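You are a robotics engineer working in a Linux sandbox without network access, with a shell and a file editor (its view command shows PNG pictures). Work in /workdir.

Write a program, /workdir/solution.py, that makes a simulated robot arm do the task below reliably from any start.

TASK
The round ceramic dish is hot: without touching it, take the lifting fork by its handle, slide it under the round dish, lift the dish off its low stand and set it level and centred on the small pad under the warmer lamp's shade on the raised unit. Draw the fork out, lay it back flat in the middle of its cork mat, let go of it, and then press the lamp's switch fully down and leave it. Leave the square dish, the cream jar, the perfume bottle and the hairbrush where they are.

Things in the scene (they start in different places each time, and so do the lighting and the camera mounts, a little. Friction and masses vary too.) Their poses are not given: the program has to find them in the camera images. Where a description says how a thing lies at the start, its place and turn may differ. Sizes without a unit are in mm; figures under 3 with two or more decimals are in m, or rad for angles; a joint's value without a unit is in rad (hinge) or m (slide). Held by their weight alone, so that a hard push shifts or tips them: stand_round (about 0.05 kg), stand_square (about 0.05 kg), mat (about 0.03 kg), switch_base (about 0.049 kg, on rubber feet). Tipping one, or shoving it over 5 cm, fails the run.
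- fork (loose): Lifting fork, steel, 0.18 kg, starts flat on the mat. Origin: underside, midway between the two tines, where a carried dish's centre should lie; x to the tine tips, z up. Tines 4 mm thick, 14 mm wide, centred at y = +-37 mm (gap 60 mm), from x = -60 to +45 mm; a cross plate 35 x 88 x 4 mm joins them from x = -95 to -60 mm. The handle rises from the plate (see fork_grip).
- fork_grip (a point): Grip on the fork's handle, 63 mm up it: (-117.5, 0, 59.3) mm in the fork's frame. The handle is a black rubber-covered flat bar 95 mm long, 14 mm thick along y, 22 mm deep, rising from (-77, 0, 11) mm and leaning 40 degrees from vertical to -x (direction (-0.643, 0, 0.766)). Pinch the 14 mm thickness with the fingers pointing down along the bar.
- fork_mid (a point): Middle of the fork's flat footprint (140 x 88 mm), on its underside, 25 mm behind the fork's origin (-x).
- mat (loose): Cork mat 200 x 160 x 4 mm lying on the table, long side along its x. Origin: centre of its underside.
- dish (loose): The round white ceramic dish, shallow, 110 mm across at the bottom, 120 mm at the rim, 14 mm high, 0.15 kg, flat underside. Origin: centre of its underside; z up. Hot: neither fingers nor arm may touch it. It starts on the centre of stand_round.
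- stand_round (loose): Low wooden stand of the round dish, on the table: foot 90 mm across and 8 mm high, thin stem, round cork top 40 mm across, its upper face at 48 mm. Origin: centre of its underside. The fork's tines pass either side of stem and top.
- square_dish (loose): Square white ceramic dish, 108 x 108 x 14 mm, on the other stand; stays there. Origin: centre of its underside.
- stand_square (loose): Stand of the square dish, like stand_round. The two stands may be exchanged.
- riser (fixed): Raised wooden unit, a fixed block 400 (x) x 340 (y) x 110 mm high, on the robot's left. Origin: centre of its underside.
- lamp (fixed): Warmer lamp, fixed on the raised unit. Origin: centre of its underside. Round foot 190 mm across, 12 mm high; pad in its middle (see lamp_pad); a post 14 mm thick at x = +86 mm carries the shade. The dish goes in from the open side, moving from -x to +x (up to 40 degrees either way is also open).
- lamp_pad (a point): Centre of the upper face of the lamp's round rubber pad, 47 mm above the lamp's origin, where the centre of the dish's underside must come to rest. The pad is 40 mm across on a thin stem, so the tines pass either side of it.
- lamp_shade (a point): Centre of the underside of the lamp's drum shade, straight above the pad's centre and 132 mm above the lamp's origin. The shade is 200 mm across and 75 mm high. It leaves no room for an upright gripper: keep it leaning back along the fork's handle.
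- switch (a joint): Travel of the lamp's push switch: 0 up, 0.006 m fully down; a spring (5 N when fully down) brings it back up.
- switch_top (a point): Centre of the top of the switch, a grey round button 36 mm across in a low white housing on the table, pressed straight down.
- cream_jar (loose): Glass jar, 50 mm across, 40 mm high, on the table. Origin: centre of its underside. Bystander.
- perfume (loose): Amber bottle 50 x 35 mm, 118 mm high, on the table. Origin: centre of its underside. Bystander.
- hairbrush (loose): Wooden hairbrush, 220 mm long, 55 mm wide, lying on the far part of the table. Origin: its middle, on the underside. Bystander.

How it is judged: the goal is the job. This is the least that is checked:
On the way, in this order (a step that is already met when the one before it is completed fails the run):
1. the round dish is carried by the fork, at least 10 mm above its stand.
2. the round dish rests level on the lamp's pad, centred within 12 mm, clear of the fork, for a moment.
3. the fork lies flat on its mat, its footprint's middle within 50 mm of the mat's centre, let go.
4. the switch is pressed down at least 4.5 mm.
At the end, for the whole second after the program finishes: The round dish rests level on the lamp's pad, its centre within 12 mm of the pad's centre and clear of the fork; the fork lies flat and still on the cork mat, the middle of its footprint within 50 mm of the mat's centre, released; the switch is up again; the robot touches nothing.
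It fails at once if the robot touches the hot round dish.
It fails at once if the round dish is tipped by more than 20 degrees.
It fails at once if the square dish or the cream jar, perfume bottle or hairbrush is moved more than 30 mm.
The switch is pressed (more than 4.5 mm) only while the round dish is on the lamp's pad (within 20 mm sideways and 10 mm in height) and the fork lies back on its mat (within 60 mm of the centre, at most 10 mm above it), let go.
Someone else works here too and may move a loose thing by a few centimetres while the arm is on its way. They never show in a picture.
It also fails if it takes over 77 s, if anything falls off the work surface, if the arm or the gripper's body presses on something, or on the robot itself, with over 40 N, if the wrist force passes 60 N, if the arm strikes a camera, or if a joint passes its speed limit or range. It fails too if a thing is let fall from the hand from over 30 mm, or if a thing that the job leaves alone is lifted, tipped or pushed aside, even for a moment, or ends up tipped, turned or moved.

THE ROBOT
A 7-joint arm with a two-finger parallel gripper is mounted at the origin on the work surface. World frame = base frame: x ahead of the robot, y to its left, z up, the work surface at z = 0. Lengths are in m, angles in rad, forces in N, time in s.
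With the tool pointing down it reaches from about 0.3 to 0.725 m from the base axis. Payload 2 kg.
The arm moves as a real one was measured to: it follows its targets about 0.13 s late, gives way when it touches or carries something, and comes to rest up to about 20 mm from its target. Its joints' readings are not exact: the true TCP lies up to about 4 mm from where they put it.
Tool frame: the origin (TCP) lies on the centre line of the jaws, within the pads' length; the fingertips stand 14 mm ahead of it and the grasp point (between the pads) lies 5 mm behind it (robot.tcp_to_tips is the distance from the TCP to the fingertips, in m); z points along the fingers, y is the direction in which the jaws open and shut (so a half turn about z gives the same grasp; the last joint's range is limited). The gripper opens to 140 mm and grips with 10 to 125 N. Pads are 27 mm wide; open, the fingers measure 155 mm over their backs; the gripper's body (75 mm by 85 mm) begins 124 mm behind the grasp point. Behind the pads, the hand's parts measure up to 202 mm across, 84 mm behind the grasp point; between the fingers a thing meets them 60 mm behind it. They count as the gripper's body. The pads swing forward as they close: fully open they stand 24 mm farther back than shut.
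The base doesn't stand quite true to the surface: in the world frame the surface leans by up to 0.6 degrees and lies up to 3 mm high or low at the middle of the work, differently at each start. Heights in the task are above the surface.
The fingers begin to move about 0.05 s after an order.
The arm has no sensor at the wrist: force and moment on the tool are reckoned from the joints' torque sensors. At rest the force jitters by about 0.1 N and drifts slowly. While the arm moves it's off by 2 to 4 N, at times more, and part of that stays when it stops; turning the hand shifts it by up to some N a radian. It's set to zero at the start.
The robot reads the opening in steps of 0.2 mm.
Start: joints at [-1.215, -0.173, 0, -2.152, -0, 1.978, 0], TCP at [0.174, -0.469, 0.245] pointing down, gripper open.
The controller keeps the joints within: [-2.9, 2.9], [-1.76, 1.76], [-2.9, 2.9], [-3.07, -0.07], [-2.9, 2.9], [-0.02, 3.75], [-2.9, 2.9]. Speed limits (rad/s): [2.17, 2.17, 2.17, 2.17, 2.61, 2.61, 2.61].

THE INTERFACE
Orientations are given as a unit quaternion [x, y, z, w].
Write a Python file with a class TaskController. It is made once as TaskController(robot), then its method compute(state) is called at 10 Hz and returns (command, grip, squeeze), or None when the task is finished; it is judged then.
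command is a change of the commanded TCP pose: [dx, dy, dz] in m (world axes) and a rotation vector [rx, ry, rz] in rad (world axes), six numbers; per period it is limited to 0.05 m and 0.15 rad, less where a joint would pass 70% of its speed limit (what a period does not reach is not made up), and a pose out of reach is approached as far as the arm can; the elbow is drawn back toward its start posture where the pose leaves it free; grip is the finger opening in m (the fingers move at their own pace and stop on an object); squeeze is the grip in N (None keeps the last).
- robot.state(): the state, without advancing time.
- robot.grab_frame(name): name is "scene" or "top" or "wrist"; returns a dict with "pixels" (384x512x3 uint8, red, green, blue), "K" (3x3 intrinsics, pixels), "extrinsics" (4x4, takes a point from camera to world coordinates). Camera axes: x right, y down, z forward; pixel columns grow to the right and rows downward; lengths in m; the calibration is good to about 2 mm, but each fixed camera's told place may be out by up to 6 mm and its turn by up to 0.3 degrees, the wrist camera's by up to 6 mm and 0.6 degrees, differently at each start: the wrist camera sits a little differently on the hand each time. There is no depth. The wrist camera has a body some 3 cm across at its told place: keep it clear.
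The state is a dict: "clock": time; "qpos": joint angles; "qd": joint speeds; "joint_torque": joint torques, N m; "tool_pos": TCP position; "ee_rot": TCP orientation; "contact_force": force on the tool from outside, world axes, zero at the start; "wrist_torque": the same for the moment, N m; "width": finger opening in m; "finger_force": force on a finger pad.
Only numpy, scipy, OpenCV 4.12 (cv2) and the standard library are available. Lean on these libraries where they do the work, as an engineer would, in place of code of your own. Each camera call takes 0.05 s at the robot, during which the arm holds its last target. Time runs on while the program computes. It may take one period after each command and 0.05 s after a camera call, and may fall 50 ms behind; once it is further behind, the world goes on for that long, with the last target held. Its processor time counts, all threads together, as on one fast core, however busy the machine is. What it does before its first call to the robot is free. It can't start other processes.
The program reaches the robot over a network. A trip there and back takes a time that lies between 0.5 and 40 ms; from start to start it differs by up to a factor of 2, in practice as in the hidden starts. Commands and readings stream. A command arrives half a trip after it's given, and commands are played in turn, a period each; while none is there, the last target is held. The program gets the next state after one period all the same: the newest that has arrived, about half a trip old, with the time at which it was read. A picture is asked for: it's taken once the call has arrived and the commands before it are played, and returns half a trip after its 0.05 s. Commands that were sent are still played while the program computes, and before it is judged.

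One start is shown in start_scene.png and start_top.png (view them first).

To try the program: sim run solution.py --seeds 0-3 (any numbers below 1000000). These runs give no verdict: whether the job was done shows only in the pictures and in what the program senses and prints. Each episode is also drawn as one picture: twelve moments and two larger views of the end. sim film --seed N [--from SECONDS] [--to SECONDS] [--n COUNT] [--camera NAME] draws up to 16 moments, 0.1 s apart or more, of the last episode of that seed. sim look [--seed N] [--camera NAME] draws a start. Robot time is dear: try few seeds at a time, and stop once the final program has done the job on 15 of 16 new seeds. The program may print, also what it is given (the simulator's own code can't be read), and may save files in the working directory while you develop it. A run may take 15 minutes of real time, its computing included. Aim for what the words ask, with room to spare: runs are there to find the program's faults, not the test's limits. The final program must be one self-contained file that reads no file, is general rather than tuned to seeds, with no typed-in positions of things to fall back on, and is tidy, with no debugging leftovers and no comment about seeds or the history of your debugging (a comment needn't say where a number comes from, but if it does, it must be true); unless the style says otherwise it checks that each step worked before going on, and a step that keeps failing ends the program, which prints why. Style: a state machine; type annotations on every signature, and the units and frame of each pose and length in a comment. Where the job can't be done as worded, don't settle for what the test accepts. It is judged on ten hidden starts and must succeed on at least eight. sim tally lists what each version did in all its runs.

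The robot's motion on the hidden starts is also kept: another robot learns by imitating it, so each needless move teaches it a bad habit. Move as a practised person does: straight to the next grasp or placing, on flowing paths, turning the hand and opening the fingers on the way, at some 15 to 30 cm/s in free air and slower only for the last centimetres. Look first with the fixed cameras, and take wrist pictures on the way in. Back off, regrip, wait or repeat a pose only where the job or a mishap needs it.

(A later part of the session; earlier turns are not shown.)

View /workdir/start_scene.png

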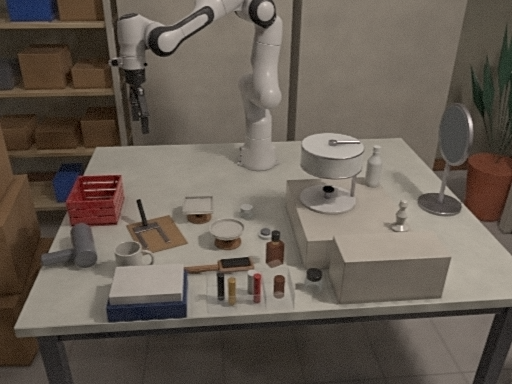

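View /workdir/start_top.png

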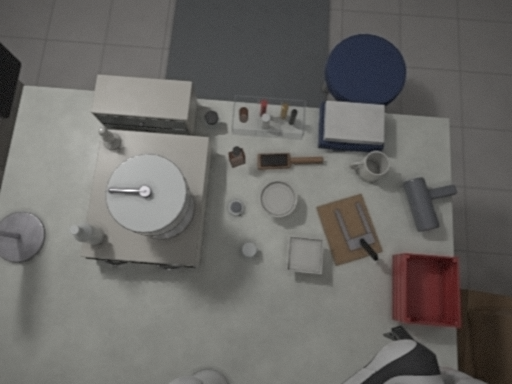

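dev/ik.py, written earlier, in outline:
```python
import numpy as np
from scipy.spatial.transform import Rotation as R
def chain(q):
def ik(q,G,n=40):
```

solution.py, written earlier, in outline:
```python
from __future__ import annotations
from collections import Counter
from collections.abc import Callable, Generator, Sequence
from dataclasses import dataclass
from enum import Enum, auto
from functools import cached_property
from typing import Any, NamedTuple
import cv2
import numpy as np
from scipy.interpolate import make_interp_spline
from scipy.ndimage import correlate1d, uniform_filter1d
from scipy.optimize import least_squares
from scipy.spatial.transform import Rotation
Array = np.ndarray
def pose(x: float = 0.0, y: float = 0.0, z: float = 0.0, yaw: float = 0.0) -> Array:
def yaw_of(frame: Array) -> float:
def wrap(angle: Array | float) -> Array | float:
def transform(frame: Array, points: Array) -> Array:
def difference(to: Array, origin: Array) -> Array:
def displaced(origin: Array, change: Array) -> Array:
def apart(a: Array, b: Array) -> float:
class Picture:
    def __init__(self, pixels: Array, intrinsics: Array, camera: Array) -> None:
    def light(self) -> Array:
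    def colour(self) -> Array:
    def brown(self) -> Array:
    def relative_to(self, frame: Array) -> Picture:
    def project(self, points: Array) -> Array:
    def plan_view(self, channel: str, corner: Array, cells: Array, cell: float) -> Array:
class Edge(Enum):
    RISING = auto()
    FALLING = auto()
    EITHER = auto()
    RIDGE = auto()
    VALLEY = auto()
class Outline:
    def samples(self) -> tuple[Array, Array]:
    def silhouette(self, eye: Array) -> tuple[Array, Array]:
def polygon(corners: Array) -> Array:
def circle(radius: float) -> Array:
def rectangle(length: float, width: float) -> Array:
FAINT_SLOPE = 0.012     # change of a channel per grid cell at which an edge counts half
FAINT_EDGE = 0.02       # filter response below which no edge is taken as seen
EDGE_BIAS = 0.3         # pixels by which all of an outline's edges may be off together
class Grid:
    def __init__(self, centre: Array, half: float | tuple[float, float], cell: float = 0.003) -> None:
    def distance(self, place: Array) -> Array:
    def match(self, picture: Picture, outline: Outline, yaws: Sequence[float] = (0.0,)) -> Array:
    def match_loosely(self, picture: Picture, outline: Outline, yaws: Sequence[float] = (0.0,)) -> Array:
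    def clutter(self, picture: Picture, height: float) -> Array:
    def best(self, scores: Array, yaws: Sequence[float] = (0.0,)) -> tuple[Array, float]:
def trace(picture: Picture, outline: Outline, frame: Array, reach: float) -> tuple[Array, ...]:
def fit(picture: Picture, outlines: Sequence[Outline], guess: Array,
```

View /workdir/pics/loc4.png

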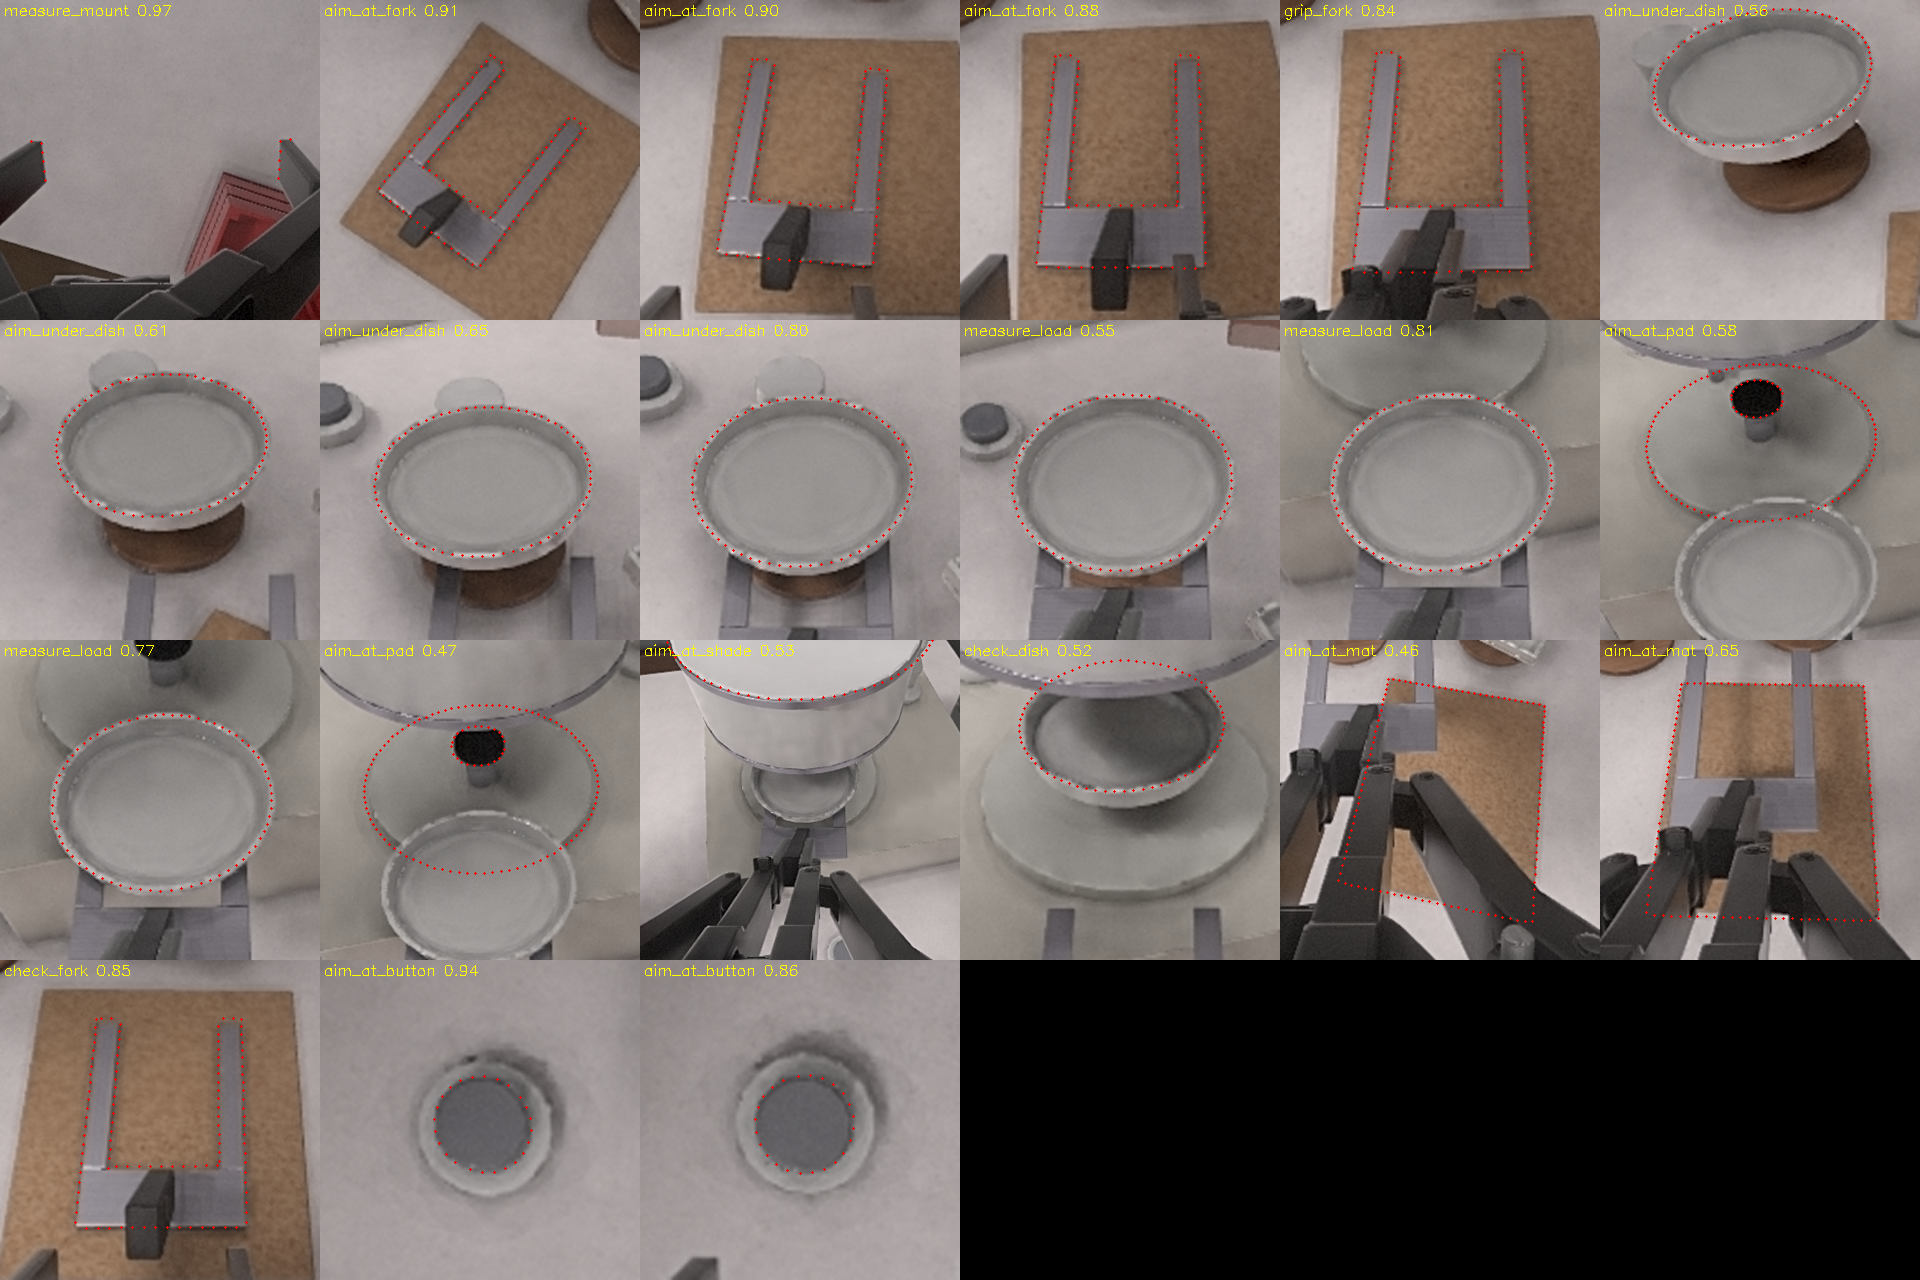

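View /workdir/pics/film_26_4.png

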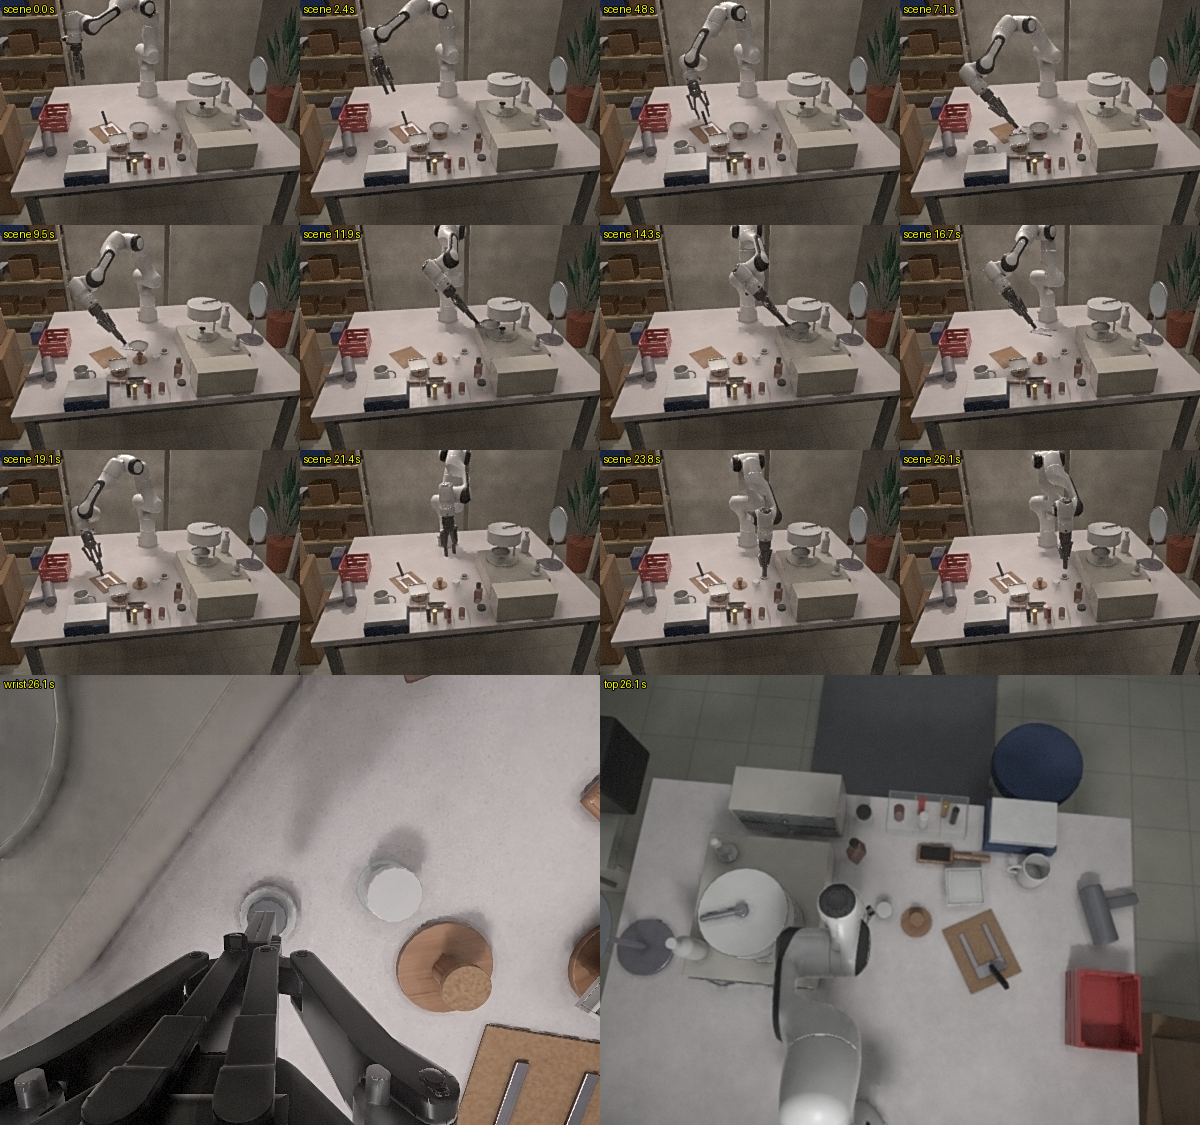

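```bash
cd /workdir; cat > dev/t6.py <<'E'
import sys,pickle;sys.path.insert(0,'.')
from solution import *
np.set_printoptions(precision=1,suppress=True,linewidth=220)
L=pickle.load(open('data/r4.pkl','rb'));ims=[]
for c in L['loc']:
    if c['who'] not in('aim_at_pad','aim_at_shade'):continue
    f=L['pics'][c['pic']];p=Picture(f['pixels'],f['K'],c['cam'])
    for z in np.arange(.102,.123,.004):
      for outs in ([[LAMP_PAD,LAMP_FOOT]] if c['who']=='aim_at_pad' else [[SHADE_TOP]]):
        g=at_height(c['guess'],z);G=Grid(g,.03,.001);F,sc=G.best(sum(G.match(p,o) for o in outs));F1,q=fit(p,outs,F,.0001);F2,q2=fit(p,outs,F,.02);print(c['who'],'%.2f'%sc,F1[:3,3]*1e3,'%.2f'%q,F2[:3,3]*1e3,'%.2f'%q2)
    if c['who']=='aim_at_pad': im=cv2.resize(f['pixels'][:160,130:340],None,fx=4,fy=4,interpolation=cv2.INTER_CUBIC);o=np.array([130,0]);k=4
    else: im=cv2.resize(f['pixels'][:320,30:450],None,fx=2,fy=2,interpolation=cv2.INTER_CUBIC);o=np.array([30,0]);k=2
    F=pose(.490,.2755,.111)
    for r,z in((.1,.132),(.1,.207),(.095,.012),(.02,.047)):
        for u in p.project(transform(F,np.c_[circle(r)[:,0],np.full(72,z)])): cv2.circle(im,tuple(np.rint((u-o+.5)*k-.5).astype(int)),1,(255,0,0),-1)
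    ims.append(im)
f=L['pics'][-2];ims.append(cv2.resize(f['pixels'][135:239,250:386],(840,640),interpolation=cv2.INTER_CUBIC))
cv2.imwrite('pics/a.png',np.vstack([np.hstack(ims[:2]),np.hstack(ims[2:])])[...,::-1])
E
python3 dev/t6.py
cat > dev/fric2.py <<'E'
import pickle,sys,numpy as np
sys.path.insert(0,'dev');from ik import *
from scipy.optimize import least_squares
np.set_printoptions(precision=3)
def load(f):
    log=pickle.load(open(f,'rb'));log=log[0] if isinstance(log,tuple) else log['log'];log=log[:-1]
    C=log[0]['T'].copy();D=[]
    for i,l in enumerate(log[:-1]):
        c=chain(l['qpos']);T=c[-1]@X;J=np.array([np.r_[np.cross(t[:3,2],T[:3,3]-t[:3,3]),t[:3,2]] for t in c]).T
        e=np.r_[(C-T)[:3,3],R.from_matrix(C[:3,:3]@T[:3,:3].T).as_rotvec()]
        Jf=J.copy();Jf[:3]=np.array([np.cross(t[:3,2],(c[-1][:3,3]+.107*c[-1][:3,2])-t[:3,3]) for t in c]).T
        if i>1 and (abs(l['qd'])>.01).sum()>=5:
            qdd=(log[i+1]['qd']-log[i-1]['qd'])/(log[i+1]['clock']-log[i-1]['clock'])
            D.append((J,Jf,l['qd'],qdd,e,log[i-1]['cmd'],1.8*(.008<l['width']<.015),np.sin(l['qpos'])))
        C[:3,3]+=l['cmd'][:3];C[:3,:3]=R.from_rotvec(l['cmd'][3:]).as_matrix()@C[:3,:3]
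    return [np.array(x) for x in zip(*D)]
W=np.array([1,1,1,.2,.2,.2]);mv=lambda A,x:np.einsum('nij,nj->ni',A,x)
Kq=np.array([40,30,50,25,35,25,10.]);Kd=np.array([4,6,5,5,3,2,1.]);Kx=np.array([750,750,750,15,15,15.]);Dx=np.array([37,37,37,2,2,2.])
for f in sys.argv[1:]:
    J,Jf,qd,qdd,e,cmd,ld,_=load(f);print(f,len(e),'raw',e.std(0)*1e3)
    def lin(name,cols):
        A=np.concatenate(cols,2);x=np.linalg.lstsq((A*W[:,None]).reshape(-1,A.shape[2]),(e*W).ravel(),rcond=None)[0];print(name,(e-A@x).std(0)*1e3);i=0
        for c in cols: print('    ',x[i:i+c.shape[2]]);i+=c.shape[2]
    s=np.tanh(qd/.01);v=mv(J,qd)
    lin('diag',[J*s[:,None],v[...,None],J[:,:,[1,3]]])
    lin('diag+b',[J*s[:,None],J*qd[:,None],J[:,:,[1,3]]])
    lin('diag+b+c',[J*s[:,None],J*qd[:,None],J*qdd[:,None],J[:,:,[1,3]]])
    for nm,JJ in(('tcp',J),('flange',Jf)):
      for kx in (400,750):
        Kx[:3]=kx
        K=np.diag(Kq)+np.einsum('nki,k,nkj->nij',JJ,Kx,JJ);Dm=np.diag(Kd)+np.einsum('nki,k,nkj->nij',JJ,Dx,JJ);Cm=J@np.linalg.inv(K)
        lin('droid %s %d'%(nm,kx),[Cm*s[:,None],mv(Cm,mv(Dm,qd))[...,None],v[...,None],mv(Cm,np.einsum('nki,nk->ni',Jf[:,:3],mv(Jf[:,:3],qdd)))[...,None],mv(Cm,J[:,2]*ld[:,None])[...,None],Cm[:,:,[1,3]]])
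E
python3 dev/fric2.py data/e1.pkl data/r4.pkl
```

View /workdir/pics/a.png

```text
aim_at_pad 1.12 [491.1 286.3 102. ] 0.56 [490.9 285.7 102.5] 0.49
aim_at_pad 1.15 [490.7 281.5 106. ] 0.50 [490.2 280.8 107.5] 0.52
aim_at_pad 1.21 [490.1 277.3 110. ] 0.55 [490.  278.1 109.5] 0.56
aim_at_pad 1.26 [489.8 270.9 114. ] 0.59 [490.1 272.  113.1] 0.56
aim_at_pad 1.26 [488.5 265.3 118. ] 0.49 [489.6 269.6 114.9] 0.56
aim_at_pad 1.25 [487.5 259.6 122. ] 0.53 [487.5 259.7 121.9] 0.49
aim_at_pad 1.00 [491.3 284.9 102. ] 0.46 [491.1 283.5 103.3] 0.46
aim_at_pad 1.00 [490.7 280.6 106. ] 0.51 [490.9 282.  104.7] 0.48
aim_at_pad 1.03 [490.5 275.8 110. ] 0.39 [490.4 276.2 109.7] 0.38
aim_at_pad 1.12 [490.2 270.9 114. ] 0.47 [490.2 271.2 113.8] 0.48
aim_at_pad 1.14 [488.7 266.2 118. ] 0.44 [489.5 268.1 116.5] 0.41
aim_at_pad 1.15 [487.6 261.4 122. ] 0.52 [487.6 262.4 121.2] 0.49
aim_at_shade 0.31 [493.5 287.3 102. ] 0.39 [494.  277.4 109.4] 0.75
aim_at_shade 0.37 [495.  281.5 106. ] 0.69 [494.1 276.9 109.9] 0.76
aim_at_shade 0.37 [494.1 276.8 110. ] 0.76 [494.3 275.8 110.8] 0.80
aim_at_shade 0.33 [494.8 271.8 114. ] 0.76 [494.4 275.2 111.2] 0.80
aim_at_shade 0.26 [495.6 266.4 118. ] 0.55 [494.8 272.6 113.3] 0.77
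aim_at_shade 0.24 [495.6 261.5 122. ] 0.47 [494.8 272.1 113.7] 0.73
data/e1.pkl 215 raw [11.329 17.292 12.761 32.091 21.473 40.183]
diag [ 4.732  4.731  5.477 12.174 10.247  9.446]
     [ 0.001  0.007 -0.001  0.008  0.019  0.01   0.016]
     [0.192]
     [-0.021 -0.007]
diag+b [ 4.021  4.243  5.431 11.443  9.658  7.776]
     [0.007 0.005 0.003 0.003 0.022 0.007 0.02 ]
     [0.146 0.217 0.169 0.237 0.14  0.228 0.172]
     [-0.022 -0.007]
diag+b+c [ 3.944  3.457  4.771 11.051  9.111  7.477]
     [0.007 0.005 0.004 0.003 0.021 0.007 0.02 ]
     [0.146 0.211 0.158 0.234 0.145 0.224 0.168]
     [0.013 0.019 0.008 0.018 0.005 0.015 0.009]
     [-0.021 -0.007]
droid tcp 400 [ 3.817  3.725  3.692 10.203  7.305  7.503]
     [0.515 1.004 0.521 0.875 1.459 0.77  0.419]
     [0.953]
     [0.066]
     [7.618]
     [2.639]
     [-0.619  0.093]
droid tcp 750 [ 4.767  4.215  3.5   10.929  8.139  8.147]
     [0.084 1.546 0.204 1.036 1.305 0.738 0.384]
     [0.113]
     [0.168]
     [11.632]
     [4.847]
     [-0.516  0.029]
droid flange 400 [2.516 2.16  2.967 7.513 5.639 5.376]
     [1.372 1.542 0.687 0.999 1.168 0.625 0.418]
     [1.246]
     [0.027]
     [7.46]
     [1.816]
     [-1.058  0.303]
droid flange 750 [3.025 2.338 2.868 8.557 6.736 6.606]
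     [ 1.247  2.74  -0.006  1.904  1.116  0.403  0.363]
     [0.328]
     [0.147]
     [12.823]
     [2.69]
     [-1.583  0.785]
data/r4.pkl 153 raw [ 9.961 22.127 14.592 30.517 24.743 59.961]
diag [ 5.342  5.478  6.262 11.756 10.668  9.206]
     [ 0.001  0.008 -0.     0.007  0.017  0.009  0.016]
     [0.163]
     [-0.014 -0.003]
diag+b [ 4.411  5.046  6.578 10.822  9.829  9.337]
     [0.006 0.005 0.001 0.005 0.024 0.008 0.015]
     [0.13  0.184 0.149 0.186 0.139 0.179 0.163]
     [-0.014 -0.003]
diag+b+c [ 4.448  4.068  5.033 10.352  9.38   8.533]
     [0.004 0.004 0.002 0.002 0.023 0.005 0.016]
     [0.143 0.185 0.134 0.194 0.145 0.186 0.156]
     [0.014 0.019 0.005 0.015 0.007 0.01  0.007]
     [-0.012 -0.002]
droid tcp 400 [ 3.704  4.102  4.    11.315  7.177  8.621]
     [0.847 1.196 0.364 0.991 1.558 0.749 0.424]
     [0.921]
     [0.048]
     [7.88]
     [2.177]
     [-0.645  0.239]
droid tcp 750 [ 4.532  4.658  4.115 13.072  9.096  9.678]
     [ 0.291  1.907 -0.027  1.254  1.34   0.664  0.386]
     [0.142]
     [0.144]
     [12.45]
     [3.838]
     [-0.676  0.209]
droid flange 400 [2.746 2.487 3.645 8.546 5.63  5.656]
     [1.693 1.768 0.75  0.771 1.264 0.656 0.432]
     [1.281]
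     [0.]
     [6.455]
     [1.485]
     [-0.921  0.16 ]
droid flange 750 [ 3.332  2.891  3.714 10.515  7.18   6.747]
     [1.832 3.267 0.399 1.696 0.966 0.366 0.362]
     [0.421]
     [0.116]
     [10.785]
     [2.189]
     [-1.343  0.498]
```

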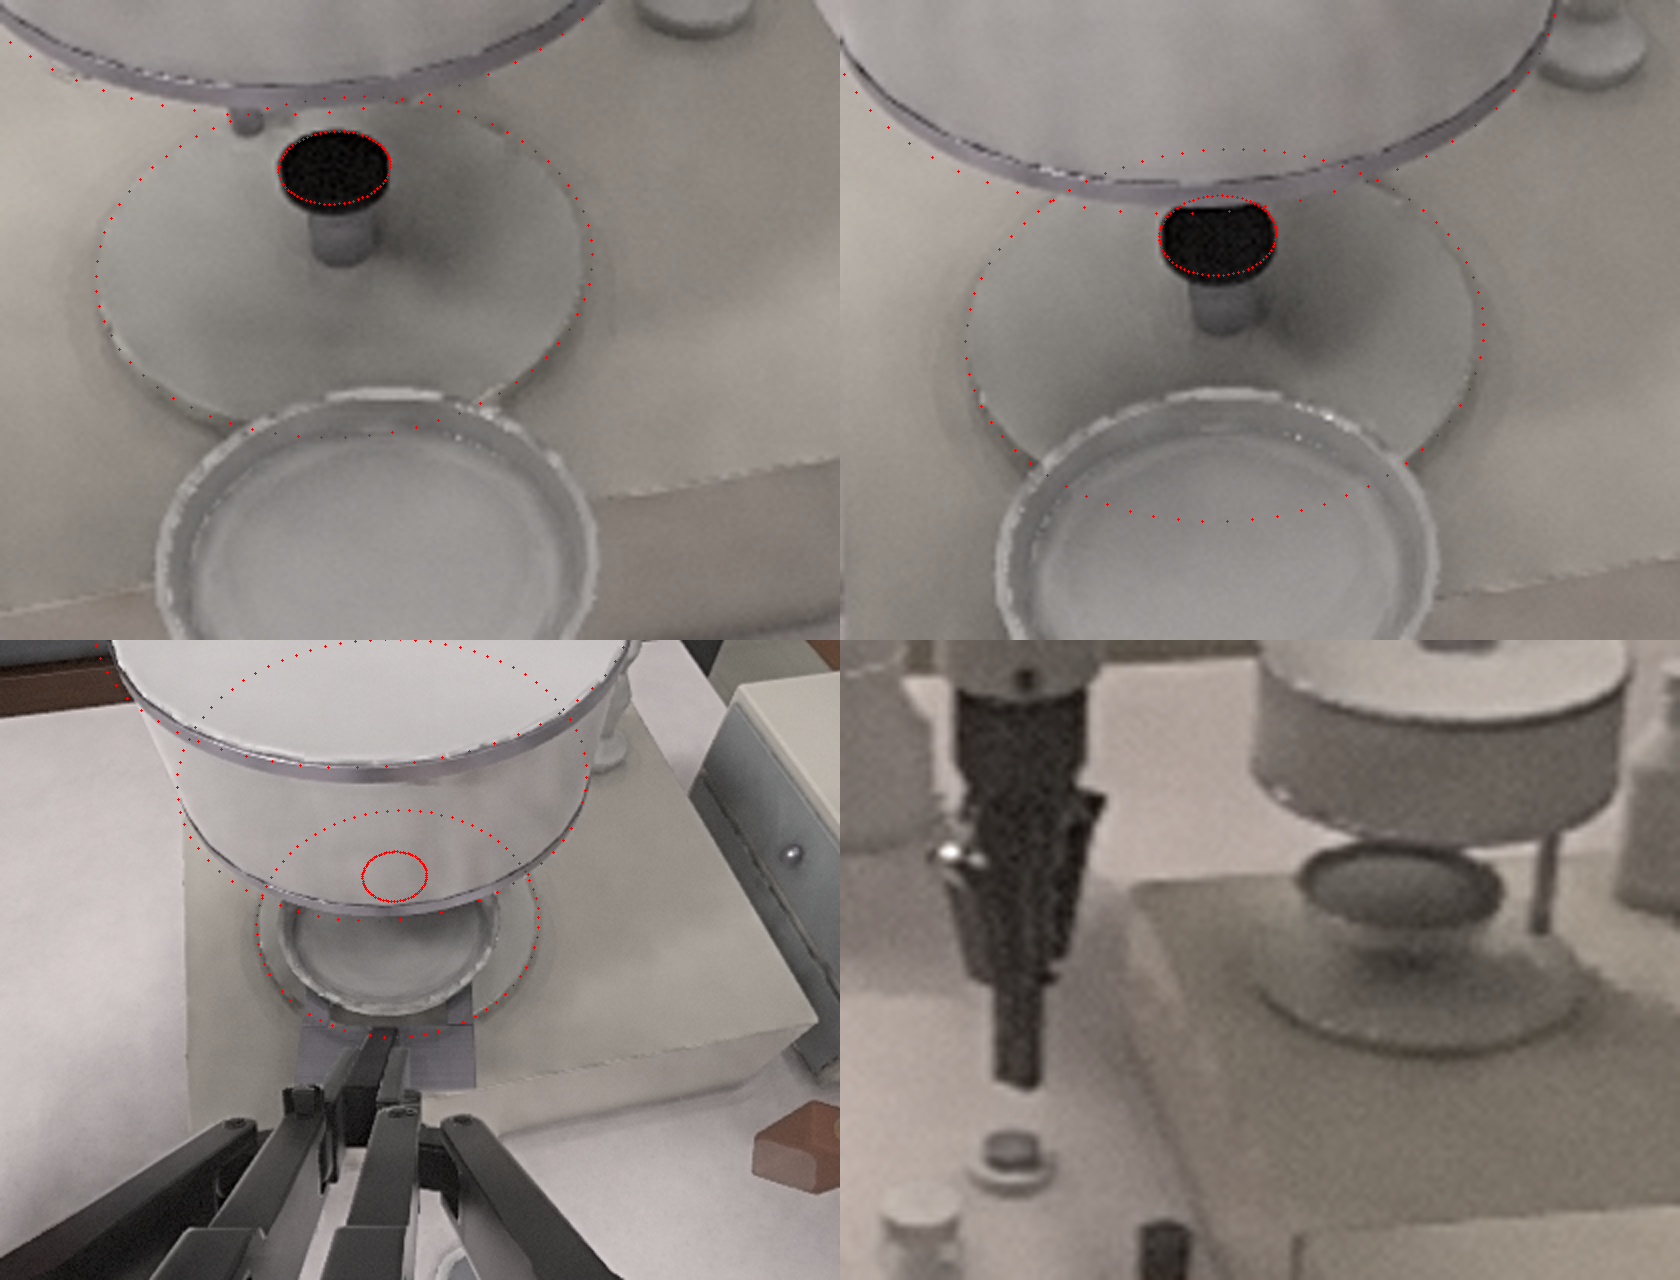

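```bash
cd /workdir; cat > dev/fric3.py <<'E'
import sys;a=sys.argv[1:];sys.argv=sys.argv[:1]
exec(open('dev/fric2.py').read().replace("np.sin(l['qpos'])","l['qpos']"))
DD=[load(f) for f in a]
for J,Jf,qd,qdd,e,cmd,ld,q in DD:
    n=np.array([np.linalg.svd(j)[2][-1] for j in J]);n*=np.sign(n[:,2:3]);x=np.sum(n*(q0-q),1);y=np.sum(n*qd,1)
    print('null: rms qd %.3f of %.3f; dist'%(y.std(),np.linalg.norm(qd,axis=1).mean()),np.percentile(x,[5,50,95]),'gain',x@y/(x@x),'res',(y-x*(x@y/(x@x))).std())
def model(p,D,k,null=True,mass=True):
    J,Jf,qd,qdd,e,cmd,ld,q=D
    if not null: P=np.linalg.pinv(J)@J;qd=mv(P,qd);qdd=mv(P,qdd)
    Kx=np.repeat(p[0:2],3);Dx=np.repeat(p[2:4],3);JJ=J+(Jf-J)*p[4]
    K=np.diag(Kq)+np.einsum('nki,k,nkj->nij',JJ,Kx,JJ);Dm=np.diag(Kd)*p[5]+np.einsum('nki,k,nkj->nij',JJ,Dx,JJ)
    t=p[6:13]*np.tanh(qd/.01)+mv(Dm,qd)+mass*p[13]*np.einsum('nki,nk->ni',Jf[:,:3],mv(Jf[:,:3],qdd))+J[:,2]*ld[:,None]*p[14]
    t[:,[1,3]]+=p[15+3*k:17+3*k]
    return e-mv(J@np.linalg.inv(K),t)-p[17+3*k]*mv(J,qd)
p0=np.r_[400,15,37,2,1,1,np.ones(7),7,1,np.zeros(3*len(DD))]
for null,mass in((1,1),(0,1),(0,0)):
    s=least_squares(lambda p:np.concatenate([(model(p,D,k,null,mass)*W).ravel() for k,D in enumerate(DD)]),p0,x_scale='jac');print(null,mass,s.x)
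    for k,D in enumerate(DD):print('   ',model(s.x,D,k,null,mass).std(0)*1e3)
E
python3 dev/fric3.py data/e1.pkl data/r4.pkl
cat > dev/t7.py <<'E'
import sys,pickle;sys.path.insert(0,'.')
from solution import *
np.set_printoptions(precision=1,suppress=True,linewidth=220)
log,pics=pickle.load(open('data/e1.pkl','rb'))
P=[(Picture(p['pixels'],p['K'],p['extrinsics']),pose(.538,.293,.106,1.48)) for p in pics if p['name']=='wrist' and p['k'] in(203,207,211,235)]
L=pickle.load(open('data/r4.pkl','rb'))
P+=[(Picture(L['pics'][c['pic']]['pixels'],P[0][0].intrinsics,c['cam']),pose(.494,.275,.111,1.38)) for c in L['loc'] if c['who']=='aim_at_shade']
ims=[]
for p,F in P:
    F,q=fit(p,[SHADE_TOP],F,.02);F,q=fit(p,[SHADE_TOP],F,.02);print(F[:3,3]*1e3,q)
    A,Z=np.meshgrid(np.radians(np.linspace(110,250,420)),np.arange(.22,.12,-.00025))
    U=p.project(transform(F,np.c_[.1*np.cos(A).ravel(),.1*np.sin(A).ravel(),Z.ravel()])).reshape(*A.shape,2).astype(np.float32)
    im=cv2.remap(p.rgb,U,None,cv2.INTER_CUBIC).clip(0,255).astype(np.uint8)
    for z in(.207,.201,.138,.132): im[int(round((.22-z)/.00025)),::8]=(255,0,0)
    ims.append(im)
ims.append(ims[0]*0)
cv2.imwrite('pics/a.png',np.vstack([np.hstack(ims[:3]),np.hstack(ims[3:6])])[...,::-1])
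E
python3 dev/t7.py
```

View /workdir/pics/a.png

```text
null: rms qd 0.111 of 0.367; dist [-0.194  0.171  0.761] gain -0.04607933161102564 res 0.11236311026923028
null: rms qd 0.144 of 0.566; dist [-0.004  0.249  0.882] gain 0.018842791822051917 res 0.14235783247812966
1 1 [503.837  18.463  63.888   3.211   1.027   1.351   1.696   1.891   0.702   1.013   1.241   0.643   0.461   8.35    1.918  -1.349   0.55    0.018  -0.899   0.179  -0.003]
    [2.548 2.076 2.998 7.496 5.757 5.237]
    [2.78  2.568 3.616 8.344 5.798 5.48 ]
0 1 [511.384  15.758  53.958   2.227   1.026   1.222   0.967   1.757   0.301   1.019   1.066   0.509   0.379   7.919   1.899  -1.299   0.564   0.048  -0.835   0.186   0.026]
    [2.796 2.597 3.157 8.081 6.692 5.404]
    [2.937 3.224 3.732 9.879 6.822 6.619]
0 0 [398.837   8.27   28.794   0.878   1.122   0.908   1.016   1.635   0.265   0.928   0.909   0.444   0.282 182.475   1.434  -1.237   0.431   0.081  -0.929   0.132   0.059]
    [3.06  3.249 4.005 8.122 6.945 5.726]
    [3.134 3.991 5.14  9.728 6.826 7.197]
[541.  290.5 107.4] 0.9324324324324325
[539.7 289.3 108.8] 0.5517241379310345
[539.1 291.8 105.5] 0.5833333333333334
[538.2 293.7 104.3] 0.4214876033057851
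[494.3 275.6 110.9] 0.7924528301886793
```

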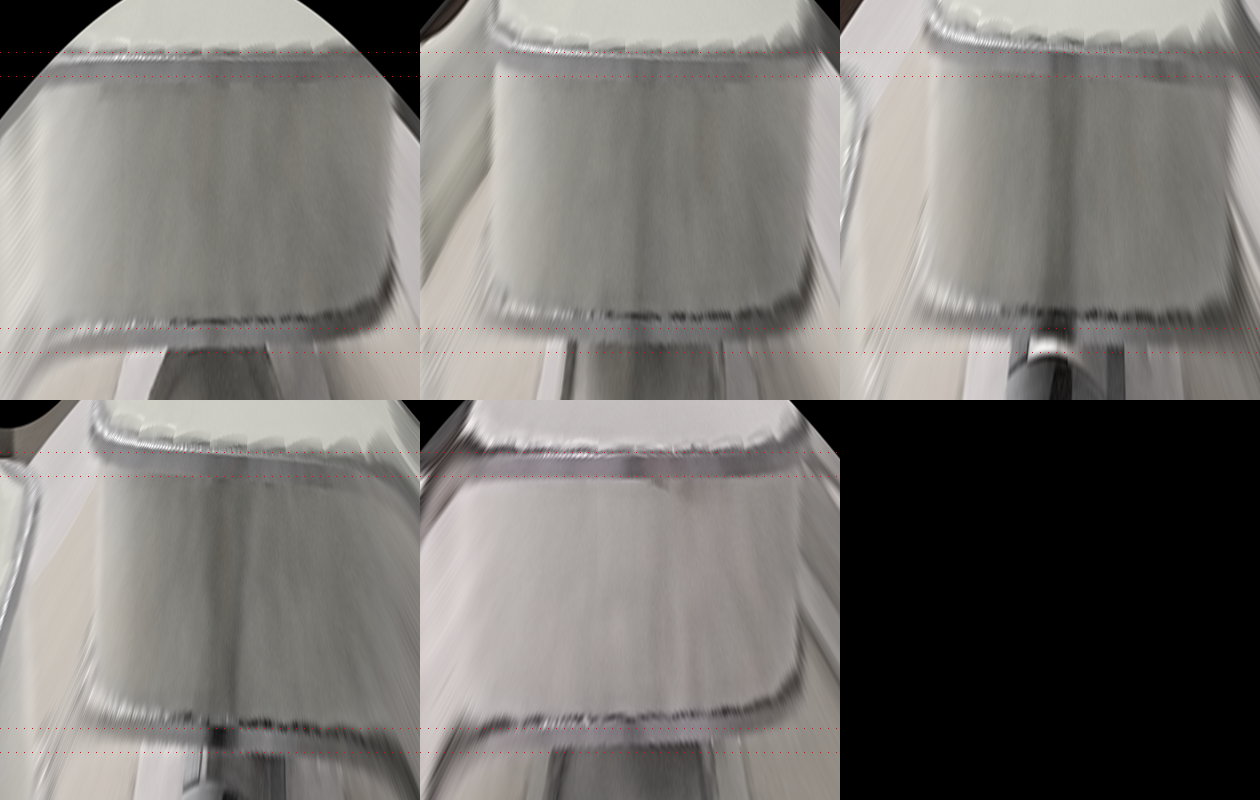

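```bash
cd /workdir; sed -e "s/(abs(l\['qd'\])>.01).sum()>=5/l['T'][2,3]>.066/" dev/fric2.py > dev/fric2b.py; sed -e "s/fric2.py/fric2b.py/; s/np.tanh(qd\/.01)/np.tanh(qd\/WW)/; s/^for null,mass in.*/for null,mass,WW in((1,1,.002),(1,1,.005),(1,1,.01),(1,1,.02),(1,1,.04),(0,1,.01),(0,1,.03)):/" dev/fric3.py > dev/fric4.py; python3 dev/fric4.py data/e1.pkl data/r4.pkl
```

```text
null: rms qd 0.088 of 0.282; dist [-0.203  0.107  0.756] gain -0.021173743526578394 res 0.088892404262013
null: rms qd 0.125 of 0.513; dist [-0.     0.25   0.881] gain -0.049443942157080985 res 0.12745541178675315
1 1 [515.007  20.883  66.914   3.744   1.018   1.483   1.568   1.702   1.022   0.843   1.161   0.617   0.475   8.505   2.079  -1.194   0.614   0.014  -0.715   0.143  -0.008]
    [2.815 2.399 3.296 8.314 6.492 7.551]
    [2.972 2.806 3.571 9.359 6.322 6.811]
1 1 [503.985  20.24   66.336   3.664   1.021   1.434   1.663   1.814   1.098   0.937   1.23    0.657   0.492   8.235   2.029  -1.174   0.586   0.01   -0.741   0.131  -0.01 ]
    [2.807 2.355 3.291 8.021 6.291 7.884]
    [2.871 2.707 3.58  9.275 6.16  6.632]
1 1 [503.464  20.182  67.601   3.697   1.02    1.414   1.728   1.883   1.136   1.015   1.289   0.683   0.509   8.222   2.007  -1.177   0.594   0.007  -0.76    0.115  -0.013]
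    [2.932 2.445 3.342 7.983 6.497 8.507]
    [2.801 2.703 3.59  9.209 6.113 6.809]
1 1 [509.508  20.169  70.531   3.766   1.021   1.395   1.828   1.992   1.19    1.125   1.377   0.711   0.532   8.357   1.984  -1.203   0.621   0.003  -0.786   0.111  -0.017]
    [3.138 2.608 3.423 8.105 6.934 9.255]
    [2.807 2.725 3.599 9.129 6.012 7.216]
1 1 [524.528  20.933  78.827   4.164   1.019   1.402   2.054   2.197   1.349   1.279   1.548   0.783   0.591   8.696   1.979  -1.255   0.667  -0.009  -0.814   0.128  -0.029]
    [3.411 2.798 3.532 8.386 7.588 9.973]
    [2.919 2.779 3.631 9.19  5.981 7.898]
0 1 [497.802  17.415  52.363   2.448   1.      1.218   0.911   1.698   0.393   1.038   1.101   0.538   0.401   7.744   1.977  -1.103   0.535   0.048  -0.568   0.026   0.025]
    [3.042 2.94  3.39  8.081 7.771 8.916]
    [ 3.042  3.261  3.69  10.602  7.656  7.507]
0 1 [534.595  17.866  68.412   2.933   1.009   1.268   1.167   2.004   0.581   1.248   1.317   0.628   0.474   8.335   1.971  -1.235   0.666   0.025  -0.69    0.071   0.002]
    [3.312 3.051 3.519 8.102 7.777 9.766]
    [2.936 3.219 3.716 9.878 6.588 7.885]
```

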